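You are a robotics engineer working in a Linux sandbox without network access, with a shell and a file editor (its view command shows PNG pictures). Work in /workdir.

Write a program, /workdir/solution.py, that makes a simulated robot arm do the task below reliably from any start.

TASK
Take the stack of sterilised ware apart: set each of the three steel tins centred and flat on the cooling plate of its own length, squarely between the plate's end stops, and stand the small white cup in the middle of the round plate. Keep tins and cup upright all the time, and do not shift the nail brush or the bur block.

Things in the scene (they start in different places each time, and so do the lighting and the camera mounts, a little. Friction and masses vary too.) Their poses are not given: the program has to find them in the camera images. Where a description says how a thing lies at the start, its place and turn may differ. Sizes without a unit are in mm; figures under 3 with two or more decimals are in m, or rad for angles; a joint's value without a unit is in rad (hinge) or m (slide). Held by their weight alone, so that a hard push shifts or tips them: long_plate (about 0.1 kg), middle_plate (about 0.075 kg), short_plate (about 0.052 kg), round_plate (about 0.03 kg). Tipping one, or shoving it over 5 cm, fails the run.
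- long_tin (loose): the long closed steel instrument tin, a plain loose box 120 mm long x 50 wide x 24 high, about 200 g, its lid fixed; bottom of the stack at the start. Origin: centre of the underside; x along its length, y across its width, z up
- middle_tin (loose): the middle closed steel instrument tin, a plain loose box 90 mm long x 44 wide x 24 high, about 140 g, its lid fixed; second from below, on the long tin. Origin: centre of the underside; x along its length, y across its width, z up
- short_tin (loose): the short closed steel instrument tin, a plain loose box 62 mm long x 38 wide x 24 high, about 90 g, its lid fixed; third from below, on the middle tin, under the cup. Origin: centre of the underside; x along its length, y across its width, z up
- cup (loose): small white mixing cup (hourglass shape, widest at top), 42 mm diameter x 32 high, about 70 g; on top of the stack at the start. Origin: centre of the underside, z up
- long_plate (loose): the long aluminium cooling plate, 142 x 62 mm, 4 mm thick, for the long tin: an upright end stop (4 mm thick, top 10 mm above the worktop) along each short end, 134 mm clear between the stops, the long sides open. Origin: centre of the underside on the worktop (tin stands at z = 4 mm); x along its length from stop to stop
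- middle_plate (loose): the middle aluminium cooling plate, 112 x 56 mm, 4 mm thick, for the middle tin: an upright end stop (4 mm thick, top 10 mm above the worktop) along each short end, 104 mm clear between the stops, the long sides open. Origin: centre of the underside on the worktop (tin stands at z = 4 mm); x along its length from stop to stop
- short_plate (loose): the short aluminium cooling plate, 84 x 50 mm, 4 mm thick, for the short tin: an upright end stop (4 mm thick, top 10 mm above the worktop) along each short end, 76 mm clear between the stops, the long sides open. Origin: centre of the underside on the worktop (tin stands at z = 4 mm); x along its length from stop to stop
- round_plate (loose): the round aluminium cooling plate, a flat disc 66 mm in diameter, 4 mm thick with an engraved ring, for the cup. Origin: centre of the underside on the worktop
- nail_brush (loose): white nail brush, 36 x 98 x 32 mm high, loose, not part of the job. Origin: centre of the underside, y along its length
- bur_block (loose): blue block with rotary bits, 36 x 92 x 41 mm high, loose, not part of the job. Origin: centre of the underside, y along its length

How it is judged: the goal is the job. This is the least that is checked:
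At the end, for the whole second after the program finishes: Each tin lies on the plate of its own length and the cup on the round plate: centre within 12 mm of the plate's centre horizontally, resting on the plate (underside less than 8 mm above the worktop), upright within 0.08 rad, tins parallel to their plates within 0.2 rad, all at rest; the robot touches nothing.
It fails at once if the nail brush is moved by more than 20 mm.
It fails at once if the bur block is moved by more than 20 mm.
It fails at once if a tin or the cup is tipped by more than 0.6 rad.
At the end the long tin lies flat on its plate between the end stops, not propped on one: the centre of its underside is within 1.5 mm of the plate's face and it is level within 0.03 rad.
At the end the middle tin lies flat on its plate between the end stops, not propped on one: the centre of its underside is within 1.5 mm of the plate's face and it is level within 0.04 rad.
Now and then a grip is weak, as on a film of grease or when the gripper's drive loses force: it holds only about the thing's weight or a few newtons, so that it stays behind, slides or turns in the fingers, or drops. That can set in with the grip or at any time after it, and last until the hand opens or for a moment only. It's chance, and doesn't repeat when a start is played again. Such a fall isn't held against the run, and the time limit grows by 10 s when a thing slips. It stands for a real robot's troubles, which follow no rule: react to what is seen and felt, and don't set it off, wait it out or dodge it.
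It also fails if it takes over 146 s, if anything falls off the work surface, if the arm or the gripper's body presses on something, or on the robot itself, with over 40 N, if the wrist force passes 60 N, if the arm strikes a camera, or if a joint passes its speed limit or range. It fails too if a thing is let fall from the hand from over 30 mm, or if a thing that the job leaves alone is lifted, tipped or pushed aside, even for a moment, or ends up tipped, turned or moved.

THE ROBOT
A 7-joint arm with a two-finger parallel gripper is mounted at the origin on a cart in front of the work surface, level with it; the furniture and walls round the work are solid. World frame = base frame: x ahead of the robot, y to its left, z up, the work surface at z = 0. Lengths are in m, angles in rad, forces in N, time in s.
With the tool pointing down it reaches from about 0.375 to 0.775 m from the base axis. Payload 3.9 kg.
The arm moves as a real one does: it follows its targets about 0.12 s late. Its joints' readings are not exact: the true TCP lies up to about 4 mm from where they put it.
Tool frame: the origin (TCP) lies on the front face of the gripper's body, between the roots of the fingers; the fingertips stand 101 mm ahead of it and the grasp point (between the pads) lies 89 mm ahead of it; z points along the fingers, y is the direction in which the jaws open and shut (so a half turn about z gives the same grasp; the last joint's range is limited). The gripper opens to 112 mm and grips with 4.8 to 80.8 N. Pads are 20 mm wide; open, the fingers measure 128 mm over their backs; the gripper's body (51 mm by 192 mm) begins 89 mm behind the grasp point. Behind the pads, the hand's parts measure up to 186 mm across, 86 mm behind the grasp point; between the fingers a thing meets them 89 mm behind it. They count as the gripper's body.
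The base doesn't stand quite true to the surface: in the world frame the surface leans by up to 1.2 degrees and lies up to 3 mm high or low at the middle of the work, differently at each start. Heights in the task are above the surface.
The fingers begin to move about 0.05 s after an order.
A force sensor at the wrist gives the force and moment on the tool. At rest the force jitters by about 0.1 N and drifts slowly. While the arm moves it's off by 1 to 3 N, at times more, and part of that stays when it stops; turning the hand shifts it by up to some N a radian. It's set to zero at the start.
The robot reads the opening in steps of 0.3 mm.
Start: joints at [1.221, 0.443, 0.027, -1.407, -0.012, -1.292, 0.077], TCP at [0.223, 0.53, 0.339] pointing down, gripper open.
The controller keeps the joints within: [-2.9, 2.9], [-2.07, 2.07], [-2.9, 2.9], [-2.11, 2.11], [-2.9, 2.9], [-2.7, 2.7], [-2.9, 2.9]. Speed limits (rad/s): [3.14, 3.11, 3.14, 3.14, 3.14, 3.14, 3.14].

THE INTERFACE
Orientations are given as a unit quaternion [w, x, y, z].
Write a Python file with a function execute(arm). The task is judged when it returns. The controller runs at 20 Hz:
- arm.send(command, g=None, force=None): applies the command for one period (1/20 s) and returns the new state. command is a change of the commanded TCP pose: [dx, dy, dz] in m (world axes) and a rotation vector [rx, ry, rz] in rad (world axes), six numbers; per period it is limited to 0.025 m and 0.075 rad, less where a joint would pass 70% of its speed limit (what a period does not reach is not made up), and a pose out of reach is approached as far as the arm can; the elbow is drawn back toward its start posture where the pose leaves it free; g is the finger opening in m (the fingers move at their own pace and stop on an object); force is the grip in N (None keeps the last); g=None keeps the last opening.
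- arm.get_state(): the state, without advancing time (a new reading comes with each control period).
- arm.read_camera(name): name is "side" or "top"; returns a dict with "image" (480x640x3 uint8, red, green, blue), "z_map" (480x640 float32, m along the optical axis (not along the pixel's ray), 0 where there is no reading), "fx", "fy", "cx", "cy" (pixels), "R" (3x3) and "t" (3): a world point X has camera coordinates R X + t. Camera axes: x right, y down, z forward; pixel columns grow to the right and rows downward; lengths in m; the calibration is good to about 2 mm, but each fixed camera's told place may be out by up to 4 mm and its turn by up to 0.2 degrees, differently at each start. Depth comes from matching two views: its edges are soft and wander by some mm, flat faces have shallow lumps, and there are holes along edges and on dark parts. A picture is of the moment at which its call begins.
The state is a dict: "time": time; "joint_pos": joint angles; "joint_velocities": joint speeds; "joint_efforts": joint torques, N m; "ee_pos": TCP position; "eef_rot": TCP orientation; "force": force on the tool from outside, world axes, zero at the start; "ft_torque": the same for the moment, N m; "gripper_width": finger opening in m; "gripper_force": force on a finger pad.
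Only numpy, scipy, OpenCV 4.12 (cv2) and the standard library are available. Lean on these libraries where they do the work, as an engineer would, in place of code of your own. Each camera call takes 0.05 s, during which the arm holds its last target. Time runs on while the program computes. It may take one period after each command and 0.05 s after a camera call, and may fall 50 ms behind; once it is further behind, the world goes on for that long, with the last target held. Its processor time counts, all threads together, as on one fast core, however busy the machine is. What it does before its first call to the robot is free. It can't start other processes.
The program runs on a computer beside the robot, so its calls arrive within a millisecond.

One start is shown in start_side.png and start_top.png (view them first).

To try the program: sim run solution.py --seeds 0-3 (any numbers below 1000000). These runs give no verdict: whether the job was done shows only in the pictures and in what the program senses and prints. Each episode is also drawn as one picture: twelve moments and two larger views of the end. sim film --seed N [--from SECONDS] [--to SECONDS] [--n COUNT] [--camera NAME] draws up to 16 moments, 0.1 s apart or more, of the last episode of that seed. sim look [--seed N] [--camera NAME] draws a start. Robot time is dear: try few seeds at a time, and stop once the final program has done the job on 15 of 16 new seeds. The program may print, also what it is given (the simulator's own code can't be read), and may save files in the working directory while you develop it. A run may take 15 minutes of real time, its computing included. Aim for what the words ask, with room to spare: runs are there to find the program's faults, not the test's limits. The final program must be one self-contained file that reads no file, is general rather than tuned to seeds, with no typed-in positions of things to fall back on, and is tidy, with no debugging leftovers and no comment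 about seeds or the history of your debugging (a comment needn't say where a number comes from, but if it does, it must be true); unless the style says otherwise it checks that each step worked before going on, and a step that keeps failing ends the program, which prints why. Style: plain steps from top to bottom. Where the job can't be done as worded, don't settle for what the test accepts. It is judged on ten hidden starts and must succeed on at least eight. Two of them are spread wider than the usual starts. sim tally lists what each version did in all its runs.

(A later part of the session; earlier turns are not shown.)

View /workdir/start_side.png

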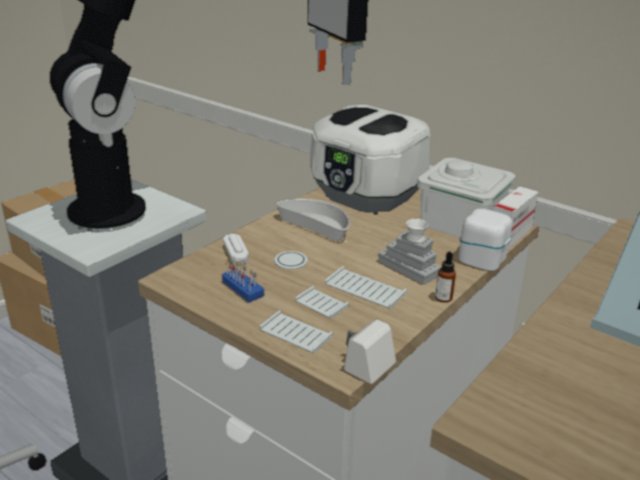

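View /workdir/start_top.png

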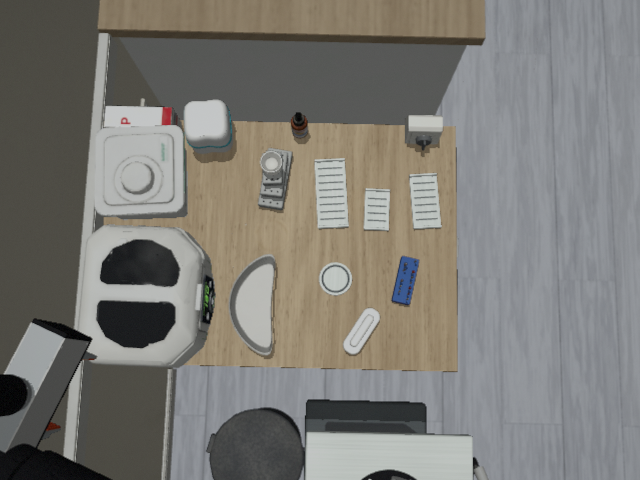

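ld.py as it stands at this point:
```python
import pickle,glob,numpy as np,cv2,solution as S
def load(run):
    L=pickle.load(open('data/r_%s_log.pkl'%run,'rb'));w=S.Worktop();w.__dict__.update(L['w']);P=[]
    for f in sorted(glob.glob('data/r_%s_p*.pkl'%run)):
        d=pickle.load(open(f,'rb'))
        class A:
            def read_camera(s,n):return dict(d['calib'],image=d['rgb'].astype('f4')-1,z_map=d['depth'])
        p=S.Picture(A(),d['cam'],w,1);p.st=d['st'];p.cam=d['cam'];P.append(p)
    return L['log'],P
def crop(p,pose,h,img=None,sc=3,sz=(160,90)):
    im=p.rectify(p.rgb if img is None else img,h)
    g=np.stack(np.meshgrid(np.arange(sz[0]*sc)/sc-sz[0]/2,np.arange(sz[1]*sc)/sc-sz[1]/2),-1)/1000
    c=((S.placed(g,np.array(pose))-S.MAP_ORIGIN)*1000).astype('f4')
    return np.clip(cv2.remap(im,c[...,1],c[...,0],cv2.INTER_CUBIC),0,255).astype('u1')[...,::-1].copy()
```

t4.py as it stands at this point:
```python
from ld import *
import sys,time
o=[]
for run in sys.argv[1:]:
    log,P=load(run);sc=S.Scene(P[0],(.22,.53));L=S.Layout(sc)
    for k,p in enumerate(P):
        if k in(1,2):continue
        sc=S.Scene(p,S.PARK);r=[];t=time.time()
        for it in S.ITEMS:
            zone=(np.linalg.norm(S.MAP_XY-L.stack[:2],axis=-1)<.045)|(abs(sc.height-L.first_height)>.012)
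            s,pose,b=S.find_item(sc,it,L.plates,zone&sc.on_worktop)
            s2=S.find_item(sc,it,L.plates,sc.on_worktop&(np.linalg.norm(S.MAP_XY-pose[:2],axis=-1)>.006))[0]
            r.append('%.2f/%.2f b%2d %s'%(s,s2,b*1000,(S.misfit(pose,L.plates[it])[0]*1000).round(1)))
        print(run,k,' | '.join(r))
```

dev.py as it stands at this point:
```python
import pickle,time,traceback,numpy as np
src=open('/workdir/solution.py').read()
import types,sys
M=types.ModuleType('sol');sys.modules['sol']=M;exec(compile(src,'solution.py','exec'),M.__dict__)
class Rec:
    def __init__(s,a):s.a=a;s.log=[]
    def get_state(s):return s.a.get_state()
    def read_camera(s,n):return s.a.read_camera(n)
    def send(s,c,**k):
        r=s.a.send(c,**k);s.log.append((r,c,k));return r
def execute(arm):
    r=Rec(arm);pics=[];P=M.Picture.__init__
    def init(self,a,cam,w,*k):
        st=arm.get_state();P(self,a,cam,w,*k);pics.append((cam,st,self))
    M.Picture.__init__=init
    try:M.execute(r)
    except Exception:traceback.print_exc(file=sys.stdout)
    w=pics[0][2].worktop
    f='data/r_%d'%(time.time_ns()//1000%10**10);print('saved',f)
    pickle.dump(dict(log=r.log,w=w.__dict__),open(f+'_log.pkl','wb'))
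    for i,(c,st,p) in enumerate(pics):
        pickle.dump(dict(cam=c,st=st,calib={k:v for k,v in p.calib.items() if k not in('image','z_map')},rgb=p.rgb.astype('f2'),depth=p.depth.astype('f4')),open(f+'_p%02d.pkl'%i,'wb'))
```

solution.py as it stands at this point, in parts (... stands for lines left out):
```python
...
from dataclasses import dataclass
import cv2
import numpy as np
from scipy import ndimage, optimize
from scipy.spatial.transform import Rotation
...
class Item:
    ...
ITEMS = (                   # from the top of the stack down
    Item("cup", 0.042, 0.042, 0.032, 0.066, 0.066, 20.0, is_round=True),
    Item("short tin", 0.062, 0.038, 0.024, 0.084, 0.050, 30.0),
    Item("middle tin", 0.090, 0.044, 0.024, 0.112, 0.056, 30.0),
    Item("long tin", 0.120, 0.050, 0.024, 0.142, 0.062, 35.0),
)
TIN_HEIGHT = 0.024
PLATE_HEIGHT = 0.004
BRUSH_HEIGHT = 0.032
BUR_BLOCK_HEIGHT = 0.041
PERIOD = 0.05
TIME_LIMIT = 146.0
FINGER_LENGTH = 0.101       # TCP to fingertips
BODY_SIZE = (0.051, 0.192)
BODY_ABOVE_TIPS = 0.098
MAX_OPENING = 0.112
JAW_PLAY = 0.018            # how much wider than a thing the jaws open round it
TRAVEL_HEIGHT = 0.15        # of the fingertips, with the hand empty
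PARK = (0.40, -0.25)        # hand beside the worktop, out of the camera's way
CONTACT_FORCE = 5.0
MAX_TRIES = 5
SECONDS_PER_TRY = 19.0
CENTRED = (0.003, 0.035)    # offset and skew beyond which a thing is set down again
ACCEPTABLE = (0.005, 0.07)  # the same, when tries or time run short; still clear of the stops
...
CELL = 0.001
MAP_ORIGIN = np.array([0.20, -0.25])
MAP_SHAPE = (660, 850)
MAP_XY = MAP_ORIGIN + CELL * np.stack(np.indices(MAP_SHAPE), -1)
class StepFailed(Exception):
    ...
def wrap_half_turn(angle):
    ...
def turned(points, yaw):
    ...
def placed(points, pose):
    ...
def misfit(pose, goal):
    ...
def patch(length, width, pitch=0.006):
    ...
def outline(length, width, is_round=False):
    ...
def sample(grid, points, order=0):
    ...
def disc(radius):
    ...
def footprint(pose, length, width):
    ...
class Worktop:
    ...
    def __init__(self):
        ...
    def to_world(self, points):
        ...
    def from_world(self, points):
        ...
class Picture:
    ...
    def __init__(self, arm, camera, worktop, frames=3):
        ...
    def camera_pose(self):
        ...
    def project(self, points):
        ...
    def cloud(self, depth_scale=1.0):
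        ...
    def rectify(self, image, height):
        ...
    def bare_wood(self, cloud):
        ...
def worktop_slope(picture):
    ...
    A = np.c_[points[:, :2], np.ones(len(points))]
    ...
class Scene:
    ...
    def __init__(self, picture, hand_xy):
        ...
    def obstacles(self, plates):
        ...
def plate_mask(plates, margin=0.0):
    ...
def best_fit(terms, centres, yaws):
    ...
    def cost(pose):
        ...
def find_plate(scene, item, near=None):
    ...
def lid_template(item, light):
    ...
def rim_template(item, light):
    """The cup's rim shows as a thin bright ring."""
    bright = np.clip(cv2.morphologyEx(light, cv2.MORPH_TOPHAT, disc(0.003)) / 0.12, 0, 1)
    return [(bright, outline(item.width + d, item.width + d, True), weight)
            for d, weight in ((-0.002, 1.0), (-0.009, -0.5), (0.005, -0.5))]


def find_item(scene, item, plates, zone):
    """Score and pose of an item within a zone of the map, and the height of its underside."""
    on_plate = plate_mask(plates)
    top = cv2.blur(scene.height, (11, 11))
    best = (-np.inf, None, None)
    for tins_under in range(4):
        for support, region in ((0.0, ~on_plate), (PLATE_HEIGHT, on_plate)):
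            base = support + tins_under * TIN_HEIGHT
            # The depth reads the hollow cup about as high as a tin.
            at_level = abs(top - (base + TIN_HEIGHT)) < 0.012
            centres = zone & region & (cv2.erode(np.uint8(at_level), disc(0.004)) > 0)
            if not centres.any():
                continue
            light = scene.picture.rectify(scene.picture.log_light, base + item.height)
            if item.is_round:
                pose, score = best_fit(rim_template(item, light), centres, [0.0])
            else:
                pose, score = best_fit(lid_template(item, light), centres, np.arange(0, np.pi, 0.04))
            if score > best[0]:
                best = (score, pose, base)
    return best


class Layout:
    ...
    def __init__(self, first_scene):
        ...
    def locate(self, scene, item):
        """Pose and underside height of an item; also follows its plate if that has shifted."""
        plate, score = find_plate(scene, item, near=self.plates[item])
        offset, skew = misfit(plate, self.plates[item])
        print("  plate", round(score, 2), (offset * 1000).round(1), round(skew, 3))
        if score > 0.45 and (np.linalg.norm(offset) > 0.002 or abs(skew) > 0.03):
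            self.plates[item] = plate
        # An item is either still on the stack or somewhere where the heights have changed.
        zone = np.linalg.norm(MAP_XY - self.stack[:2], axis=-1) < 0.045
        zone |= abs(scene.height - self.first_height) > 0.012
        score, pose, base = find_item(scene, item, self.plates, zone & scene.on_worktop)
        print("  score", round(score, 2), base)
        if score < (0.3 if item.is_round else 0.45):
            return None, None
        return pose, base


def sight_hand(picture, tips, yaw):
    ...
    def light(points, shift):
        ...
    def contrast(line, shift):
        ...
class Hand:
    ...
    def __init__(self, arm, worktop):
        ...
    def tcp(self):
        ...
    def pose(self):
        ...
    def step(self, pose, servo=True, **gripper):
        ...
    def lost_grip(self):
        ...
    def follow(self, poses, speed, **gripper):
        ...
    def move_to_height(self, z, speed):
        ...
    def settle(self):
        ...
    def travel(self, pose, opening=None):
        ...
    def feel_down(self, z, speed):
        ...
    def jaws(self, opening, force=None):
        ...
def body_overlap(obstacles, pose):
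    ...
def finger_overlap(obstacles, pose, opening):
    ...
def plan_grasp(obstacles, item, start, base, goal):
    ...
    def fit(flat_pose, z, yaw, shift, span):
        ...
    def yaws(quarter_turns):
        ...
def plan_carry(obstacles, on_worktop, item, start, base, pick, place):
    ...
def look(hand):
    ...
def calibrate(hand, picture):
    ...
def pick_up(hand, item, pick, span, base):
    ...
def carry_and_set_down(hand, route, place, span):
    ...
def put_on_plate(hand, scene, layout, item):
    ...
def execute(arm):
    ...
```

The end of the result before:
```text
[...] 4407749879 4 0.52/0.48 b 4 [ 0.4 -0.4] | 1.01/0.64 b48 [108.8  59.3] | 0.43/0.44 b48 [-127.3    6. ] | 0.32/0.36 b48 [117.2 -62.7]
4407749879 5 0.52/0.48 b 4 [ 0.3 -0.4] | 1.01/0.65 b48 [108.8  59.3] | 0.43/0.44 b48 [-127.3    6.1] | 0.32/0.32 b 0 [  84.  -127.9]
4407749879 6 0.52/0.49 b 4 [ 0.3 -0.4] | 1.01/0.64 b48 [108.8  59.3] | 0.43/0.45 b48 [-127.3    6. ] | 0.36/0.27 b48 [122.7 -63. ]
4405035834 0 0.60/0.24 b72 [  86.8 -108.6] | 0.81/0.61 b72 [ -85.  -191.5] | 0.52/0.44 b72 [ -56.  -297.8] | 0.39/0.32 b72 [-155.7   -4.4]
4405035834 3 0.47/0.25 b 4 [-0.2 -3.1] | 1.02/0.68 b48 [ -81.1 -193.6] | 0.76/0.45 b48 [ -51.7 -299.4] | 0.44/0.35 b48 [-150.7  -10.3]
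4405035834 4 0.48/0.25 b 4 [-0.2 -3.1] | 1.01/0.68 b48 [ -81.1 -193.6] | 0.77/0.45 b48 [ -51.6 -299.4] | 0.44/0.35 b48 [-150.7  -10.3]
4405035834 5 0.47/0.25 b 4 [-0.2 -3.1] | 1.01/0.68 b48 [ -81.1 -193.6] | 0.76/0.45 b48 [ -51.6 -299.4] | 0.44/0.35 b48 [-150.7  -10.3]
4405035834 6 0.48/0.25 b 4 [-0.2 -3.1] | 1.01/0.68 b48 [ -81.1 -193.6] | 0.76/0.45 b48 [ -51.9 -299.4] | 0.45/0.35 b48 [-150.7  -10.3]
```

```bash
cd /workdir; cat > t5.py <<'E'
from ld import *
import sys
def rim2(item,light):
    T=[]
    for a in np.arange(8)*np.pi/8:
        d=3*np.array([np.sin(a),np.cos(a)])
        sh=[cv2.warpAffine(light,np.c_[np.eye(2),s*d],light.shape[::-1]) for s in(1,-1)]
        ridge=np.clip((light-np.maximum(*sh))/.1,-.3,1)
        b=a+np.r_[-.13,0,.13,np.pi-.13,np.pi,np.pi+.13]
        T.append((ridge,(item.width/2-.001)*np.c_[np.cos(b),np.sin(b)],1/8))
    return T
old=S.rim_template
o=[];it=S.ITEMS[0]
for run in sys.argv[1:]:
    log,P=load(run);sc=S.Scene(P[0],(.22,.53));S.rim_template=old;L=S.Layout(sc)
    for k in(0,3):
        sc=S.Scene(P[k],S.PARK);r=[];ps=[]
        for f in(old,rim2):
            S.rim_template=f
            s,pose,b=S.find_item(sc,it,L.plates,sc.on_worktop);ps.append(pose)
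            s2,p2,_=S.find_item(sc,it,L.plates,sc.on_worktop&(np.linalg.norm(S.MAP_XY-pose[:2],axis=-1)>.005))
            r.append('%.2f/%.2f (%.0f) %s'%(s,s2,1000*np.linalg.norm(p2-pose),(S.misfit(pose,L.plates[it])[0]*1000).round(1)))
        print(run,k,r)
        im=crop(P[k],pose,b+.032,sc=5,sz=(64,64));im2=im.copy()
        for q,col in zip(ps,((0,0,255),(0,255,0))):
            for x in S.outline(.04,.04,True)[::2]+q[:2]-pose[:2]:cv2.circle(im2,tuple((x*5000+160).round().astype(int)),1,col,-1)
        w=crop(P[k],pose,b+.032,np.repeat(P[k].warmth[...,None]*2000+80,3,2),sc=5,sz=(64,64))
        o.append(np.vstack([im,im2,w]))
cv2.imwrite('m.png',np.hstack(o))
E
python3 t5.py 4409223358 4407749879 4405035834
```

View /workdir/m.png

```text
4409223358 0 ['0.62/0.36 (43) [-129.8 -123.8]', '0.57/0.16 (264) [-129.9 -123.8]']
4409223358 3 ['0.46/0.31 (12) [ 1.7 -0.6]', '0.36/0.23 (11) [ 1.3 -0.5]']
4407749879 0 ['0.75/0.25 (26) [ -35. -269.]', '0.71/0.13 (15) [ -35.1 -268.8]']
4407749879 3 ['0.53/0.49 (9) [ 0.3 -0.4]', '0.39/0.43 (9) [ 0.2 -0.6]']
4405035834 0 ['0.60/0.24 (11) [  86.8 -108.6]', '0.60/0.34 (661) [  86.7 -108.6]']
4405035834 3 ['0.47/0.25 (14) [-0.2 -3.1]', '0.47/0.33 (631) [-0.5 -3.5]']
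```

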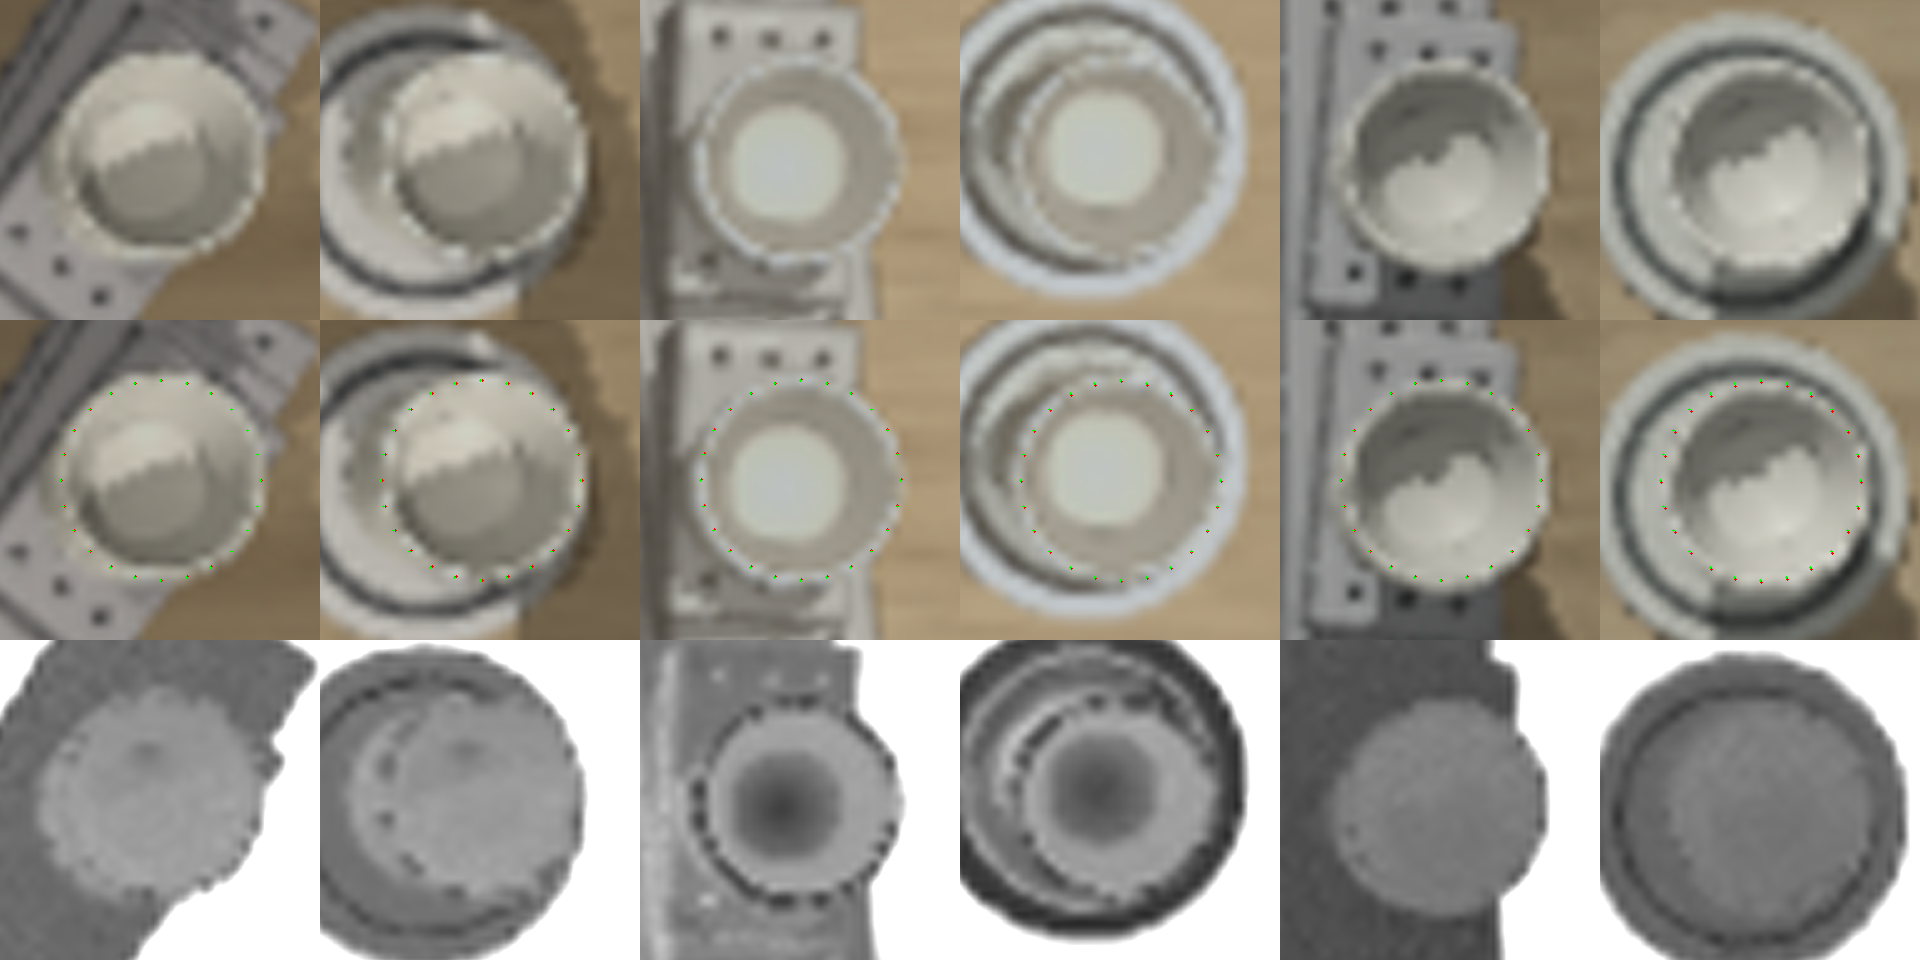

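```bash
cd /workdir; python3 - <<'E'
s=open('solution.py').read()
a=s.index('    return [(bright, outline(item.width + d');b=s.index('def find_item')
s=s[:a]+'''    inside = patch(0.034, 0.034, 0.003)
    inside = inside[np.linalg.norm(inside, axis=1) < 0.0165]
    return [(bright, outline(item.width - 0.002, item.width - 0.002, True), 1.0),
            (bright, outline(item.width + 0.005, item.width + 0.005, True), -0.4),
            (bright, inside, -1.5)]


'''+s[b:]
s=s.replace('"""The cup\'s rim shows as a thin bright ring."""','"""The cup\'s rim shows as a thin bright ring with no other bright line inside it."""')
s=s.replace("else 0.45):\n            return None","else 0.65):\n            return None")
open('solution.py','w').write(s)
E
python3 t4.py 4409223358 4407749879 4405035834 | cut -c1-50; sim run dev.py --seeds 12,20,21,35
```

```text
4409223358 0 0.56/0.11 b72 [-129.6 -123.6] | 0.52/
4409223358 3 0.40/0.29 b 4 [ 1.8 -0.5] | 1.05/0.67
4409223358 4 0.40/0.26 b 4 [ 1.8 -0.6] | 1.02/0.65
4409223358 5 0.40/0.22 b 4 [ 1.8 -0.6] | 1.02/0.65
4409223358 6 0.40/0.23 b 4 [ 1.8 -0.6] | 1.02/0.69
4407749879 0 0.76/0.14 b72 [ -34.9 -269. ] | 0.59/
4407749879 3 0.55/0.38 b 4 [ 0.4 -0.4] | 1.01/0.64
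4407749879 4 0.55/0.38 b 4 [ 0.4 -0.4] | 1.01/0.64
4407749879 5 0.55/0.38 b 4 [ 0.4 -0.4] | 1.01/0.65
4407749879 6 0.55/0.38 b 4 [ 0.4 -0.4] | 1.01/0.64
4405035834 0 0.53/0.17 b72 [  86.8 -108.6] | 0.81/
4405035834 3 0.46/0.21 b 4 [-0.4 -3.5] | 1.02/0.68
4405035834 4 0.47/0.21 b 4 [-0.4 -3.5] | 1.01/0.68
4405035834 5 0.46/0.22 b 4 [-0.4 -3.5] | 1.01/0.68
4405035834 6 0.47/0.21 b 4 [-0.4 -3.5] | 1.01/0.68
seed 12: ran (90.65 s, 3.5 s of it while the program computed)
  peaks (forces smoothed over 0.04 s; joint_speed as a share of its limit): {'wrist_N': 29.09, 'joint_speed': 0.38}
  printed:
    hand seen -2.0, 1.3 mm off; scores 1.75 1.38
    worktop felt at 2.0 mm [0.489 0.097]
      plate 0.85 [0. 0.] 0.0
      score 0.71 0.07200000000000001
    cup: t=9.4 [ 47.6 216.3] 0.0
      plan 0.0 -0.058 [0.592 0.332 0.082 0.    0.   ] [0.544 0.116 0.014 0.    0.   ] 0.042
      gripped 39.8 mm at 14.1 s, 19.8 N
      touched True at -1.0 mm
      plate 0.84 [-0.  0.] 0.0
      score 0.66 0.004
    cup: t=23.9 [-2.5 -1.1] 0.0
      plate 0.8 [-0. -0.] 0.002
      score 1.02 0.048
    short tin: t=24.1 [ 78.1 334.2] -0.424
      plan 0 -0.031 [ 0.591  0.333  0.054 -0.584  0.   ] [ 0.461  0.016  0.01  -0.16   0.   ] 0.038
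      gripped 37.7 mm at 29.2 s, 30.0 N
      touched True at -1.0 mm
      plate 0.8 [-0. -0.] 0.001
      score 1.01 0.004
    short tin: t=38.7 [-4.  -0.8] -0.004
      plan 0 -0.077 [ 0.457  0.016  0.01  -0.164  0.   ] [ 0.461  0.017  0.01  -0.16   0.   ] 0.038
      gripped 37.7 mm at 43.1 s, 30.0 N
    short tin: it slipped out of the hand
      plate 0.8 [-0. -0.] 0.001
      score 1.0 0.004
    short tin: t=46.1 [-6.  -1.1] -0.004
      plan 0 -0.077 [ 0.455  0.016  0.01  -0.164  0.   ] [ 0.461  0.017  0.01  -0.16   0.   ] 0.038
      gripped 37.7 mm at 50.6 s, 30.0 N
      touched True at 0.2 mm
      plate 0.8 [-2.1 -0.2] -0.005
      score 1.0 0.004
    short tin: t=58.4 [1.8 0.6] 0.001
      plate 0.73 [-0.  0.] -0.0
      score 1.02 0.024
    middle tin: t=58.6 [-106.1  278.3] -0.464
      plan 1.9 -0.006 [ 0.591  0.337  0.03  -0.445  0.   ] [0.702 0.061 0.01  0.019 0.   ] 0.044
      gripped 43.9 mm at 63.8 s, 30.0 N
      touched True at 0.7 mm
      plate 0.73 [-0. -0.] -0.0
      score 0.99 0.004
    middle tin: t=73.0 [-2.8 -1. ] -0.001
      plate 0.7 [ 0. -0.] 0.001
      score 1.01 0.0
    long tin: t=73.2 [-65.7 127.7] -0.161
      plan 11.3 -0.004 [ 0.608  0.331  0.012 -0.293  0.16 ] [ 0.657  0.198  0.01  -0.131  0.   ] 0.05
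      gripped 50.7 mm at 79.4 s, 34.6 N
      touched True at 8.9 mm
    long tin: it came to rest 9 mm from the height expected
      plate 0.7 [-0. -0.] 0.0
      score 1.06 0.004
    long tin: t=88.7 [-1.9 -2.3] -0.013
      plate 0.84 [-0.  0.] 0.0
      score 0.66 0.004
    cup: t=88.8 [-2.5 -1.1] 0.0
      plate 0.8 [0. 0.] 0.0
      score 1.0 0.004
    short tin: t=88.9 [1.8 0.6] 0.001
      plate 0.73 [-0. -0.] -0.0
      score 0.99 0.004
    middle tin: t=89.1 [-2.8 -1. ] -0.001
      plate 0.7 [-0. -0.] 0.0
      score 1.06 0.004
    long tin: t=89.3 [-1.9 -2.3] -0.013
    Done: the cup and all three tins are on their plates.
    saved data/r_4718041524
seed 20: ran (82.83 s, 3.03 s of it while the program computed)
  peaks (forces smoothed over 0.04 s; joint_speed as a share of its limit): {'wrist_N': 28.59, 'joint_speed': 0.52}
  printed:
    hand seen -3.5, -4.2 mm off; scores 1.17 1.56
    worktop felt at 1.9 mm [0.509 0.19 ]
      plate 0.82 [0. 0.] 0.0
      score 0.53 0.07200000000000001
    cup: t=9.3 [  86.8 -108.6] 0.0
      plan 0.0 -0.079 [0.517 0.049 0.082 0.    0.   ] [0.43  0.157 0.014 0.    0.   ] 0.042
      gripped 39.8 mm at 13.6 s, 19.7 N
      touched True at -1.2 mm
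      plate 0.81 [-0.1 -0.2] 0.0
      score 0.48 0.004
    cup: t=23.0 [-0.8 -3.5] 0.0
      plan 0.0 -0.08 [0.43  0.154 0.014 0.    0.   ] [0.43  0.161 0.014 0.    0.   ] 0.042
      gripped 40.0 mm at 27.8 s, 20.0 N
      touched True at 0.1 mm
      plate 0.81 [-0.1 -0.3] 0.0
      score 0.47 0.004
    cup: t=36.3 [-0.3 -0.3] 0.0
      plate 0.75 [-0.2  0. ] -0.0
      score 1.01 0.048
    short tin: t=36.5 [ -81.1 -193.6] 1.474
      plan 0 -0.067 [0.518 0.048 0.054 1.667 0.   ] [0.561 0.253 0.01  0.193 0.   ] 0.038
      gripped 37.7 mm at 42.0 s, 30.0 N
      touched True at 0.3 mm
      plate 0.74 [-0.1  0. ] 0.0
      score 0.97 0.004
    short tin: t=51.2 [-1.4 -1.6] -0.004
      plate 0.75 [ 0. -0.] 0.001
      score 0.98 0.024
    middle tin: t=51.4 [ -48.7 -300.9] -1.484
      plan 8.5 -0.004 [ 0.516  0.049  0.03  -1.571  0.   ] [ 0.591  0.346  0.015 -0.087  0.16 ] 0.044
      gripped 43.9 mm at 57.1 s, 30.0 N
      touched True at 0.3 mm
      plate 0.75 [-0.  -0.1] -0.002
      score 0.95 0.004
    middle tin: t=66.5 [-2.8 -0.8] 0.004
      plate 0.69 [-0.1  0. ] 0.0
      score 1.01 0.0
    long tin: t=66.6 [-143.   -12.4] 1.483
      plan 0 -0.067 [0.518 0.048 0.006 1.494 0.   ] [0.661 0.062 0.01  0.011 0.   ] 0.05
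      gripped 49.7 mm at 72.1 s, 35.0 N
      touched True at 0.8 mm
      plate 0.7 [-0.1 -0.2] 0.0
      score 1.04 0.004
    long tin: t=80.8 [ 0.1 -1.5] -0.001
      plate 0.81 [-0.  -0.2] 0.0
      score 0.47 0.004
    cup: t=81.0 [-0.4 -0.3] 0.0
      plate 0.74 [-0.1 -0. ] 0.001
      score 0.94 0.004
    short tin: t=81.1 [-1.4 -1.6] -0.004
      plate 0.75 [ 0.  -0.2] -0.003
      score 0.95 0.004
    middle tin: t=81.3 [-2.9 -0.8] 0.006
      plate 0.7 [-0.1 -0.2] 0.0
      score 1.04 0.004
    long tin: t=81.5 [ 0.1 -1.5] -0.001
    Done: the cup and all three tins are on their plates.
    saved data/r_4707392956
seed 21: stopped at 94.24 s: the arm or the gripper's body pressed on something with over 40 N (gripper body/arm wrist3 on ultrasonic_cleaner_c4) (94.24 s, 3.08 s of it while the program computed)
  peaks (forces smoothed over 0.04 s; joint_speed as a share of its limit): {'wrist_N': 42.72, 'joint_speed': 0.6}
  printed:
    hand seen 2.0, 1.5 mm off; scores 1.22 1.16
    worktop felt at 1.9 mm [0.522 0.113]
      plate 0.81 [0. 0.] 0.0
      score 0.78 0.07200000000000001
    cup: t=9.3 [116. 264.] 0.0
      plan 0.0 -0.065 [0.584 0.306 0.082 0.    0.   ] [0.468 0.042 0.014 0.    0.   ] 0.042
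      gripped 40.0 mm at 14.4 s, 19.7 N
      touched True at -0.1 mm
      plate 0.79 [ 0. -0.] 0.0
      score 0.79 0.004
    cup: t=23.5 [-2.2 -0.7] 0.0
      plate 0.7 [-0.  0.] 0.0
      score 0.99 0.048
    short tin: t=23.7 [-40.5 253. ] 0.839
      plan 0.6 -0.019 [0.586 0.31  0.054 0.682 0.   ] [ 0.586  0.053  0.01  -0.157  0.   ] 0.038
      gripped 37.7 mm at 28.6 s, 30.0 N
      touched True at 0.1 mm
      plate 0.69 [ 0.  -0.1] 0.002
      score 1.02 0.004
    short tin: t=37.3 [ 0.2 -0.5] 0.004
      plate 0.68 [ 0. -0.] -0.0
      score 0.99 0.024
    middle tin: t=37.5 [  7.7 146.8] 0.739
      plan 0 -0.046 [0.588 0.31  0.03  0.808 0.   ] [0.59  0.163 0.01  0.069 0.   ] 0.044
    middle tin: the hand met something on the way down
      plate 0.67 [ 0. -0.] -0.001
      score 0.98 0.024
    middle tin: t=45.7 [  7.7 146.8] 0.739
      plan 1.1 -0.024 [ 0.588  0.31   0.034 -0.762  0.   ] [ 0.59   0.163  0.014 -1.501  0.   ] 0.09
      gripped 89.8 mm at 51.9 s, 30.0 N
      touched True at -3.9 mm
      plate 0.64 [ 7.4 -0.1] 0.003
      score 0.97 0.004
    middle tin: t=60.9 [-3.5  0.2] -0.001
      plan 0 -0.069 [0.594 0.163 0.01  0.071 0.   ] [0.601 0.163 0.01  0.072 0.   ] 0.044
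      gripped 43.9 mm at 66.7 s, 30.0 N
      touched True at 0.5 mm
      plate 0.64 [-0.1  0. ] -0.002
      score 0.99 0.004
    middle tin: t=75.2 [ 1.8 -0.2] 0.005
      plate 0.7 [-0. -0.] 0.0
      score 0.94 0.0
    long tin: t=75.4 [-40.2 372.4] 1.102
      plan 2.0 -0.066 [0.588 0.31  0.008 0.935 0.05 ] [ 0.566 -0.064  0.01  -0.167  0.   ] 0.05
    long tin: the hand met something on the way down
      plate 0.7 [ 0. -0.] -0.0
      score 0.94 0.0
    long tin: t=83.4 [-40.2 372.4] 1.102
      plan 2.0 -0.065 [0.588 0.31  0.008 0.935 0.05 ] [ 0.566 -0.064  0.01  -0.167  0.   ] 0.05
    long tin: the hand met something on the way down
      plate 0.7 [-0. -0.] -0.0
      score 0.94 0.0
    long tin: t=91.3 [-40.3 372.4] 1.101
      plan 0.1 -0.024 [0.588 0.31  0.006 0.934 0.   ] [ 0.566 -0.064  0.01  -0.167  0.   ] 0.05
seed 35: ran (76.63 s, 1.88 s of it while the program computed)
  peaks (forces smoothed over 0.04 s; joint_speed as a share of its limit): {'wrist_N': 30.03, 'joint_speed': 0.27}
  printed:
    hand seen -2.5, -0.2 mm off; scores 1.43 0.87
    worktop felt at 1.2 mm [0.55  0.121]
      plate 0.85 [0. 0.] 0.0
      score 0.74 0.07200000000000001
    cup: t=9.4 [-96.5 221.2] 0.0
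      plan 0.0 -0.082 [0.409 0.177 0.082 0.    0.   ] [ 0.506 -0.045  0.014  0.     0.   ] 0.042
      gripped 40.0 mm at 14.8 s, 20.0 N
      touched True at 0.5 mm
      plate 0.85 [-0. -0.] 0.0
      score 0.46 0.004
    cup: t=23.3 [-5.1  4.4] 0.0
      plan 0.0 -0.084 [ 0.501 -0.04   0.014  0.     0.   ] [ 0.506 -0.049  0.014  0.     0.   ] 0.042
      gripped 40.0 mm at 28.9 s, 19.9 N
      touched True at 0.1 mm
      plate 0.81 [ 0.1 -0.1] 0.0
      score 0.51 0.004
    cup: t=37.2 [ 4.5 -3.9] 0.0
      plan 0.0 -0.082 [ 0.51  -0.049  0.014  0.     0.   ] [ 0.506 -0.045  0.014  0.     0.   ] 0.042
      gripped 40.0 mm at 42.6 s, 19.9 N
      touched True at 0.0 mm
      plate 0.85 [ 0. -0.] 0.0
      score 0.48 0.004
    cup: t=49.5 [-5.   4.4] 0.0
      plan 0.0 -0.082 [ 0.501 -0.04   0.014  0.     0.   ] [ 0.506 -0.049  0.014  0.     0.   ] 0.042
      gripped 39.8 mm at 54.8 s, 19.9 N
      touched True at 0.1 mm
      plate 0.8 [ 0.2 -0.1] 0.0
      score 0.51 0.004
    cup: t=62.9 [ 5.1 -2.8] 0.0
      plan 0.0 -0.084 [ 0.511 -0.047  0.014  0.     0.   ] [ 0.506 -0.047  0.014  0.     0.   ] 0.042
      gripped 40.0 mm at 68.3 s, 19.9 N
      touched True at 0.0 mm
      plate 0.85 [-0.  0.] 0.0
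      score 0.52 0.004
    cup: t=75.2 [-5.2  4.4] 0.0
    Stopped: the cup is still 6.8 mm and 0.000 rad off its plate after 5 tries
    saved data/r_4713376063
seed 12 drawn, picture: /workdir/pics/film_20_12.png
seed 20 drawn, picture: /workdir/pics/film_20_20.png
seed 21 drawn, picture: /workdir/pics/film_20_21.png
seed 35 drawn, picture: /workdir/pics/film_20_35.png
4 run
```

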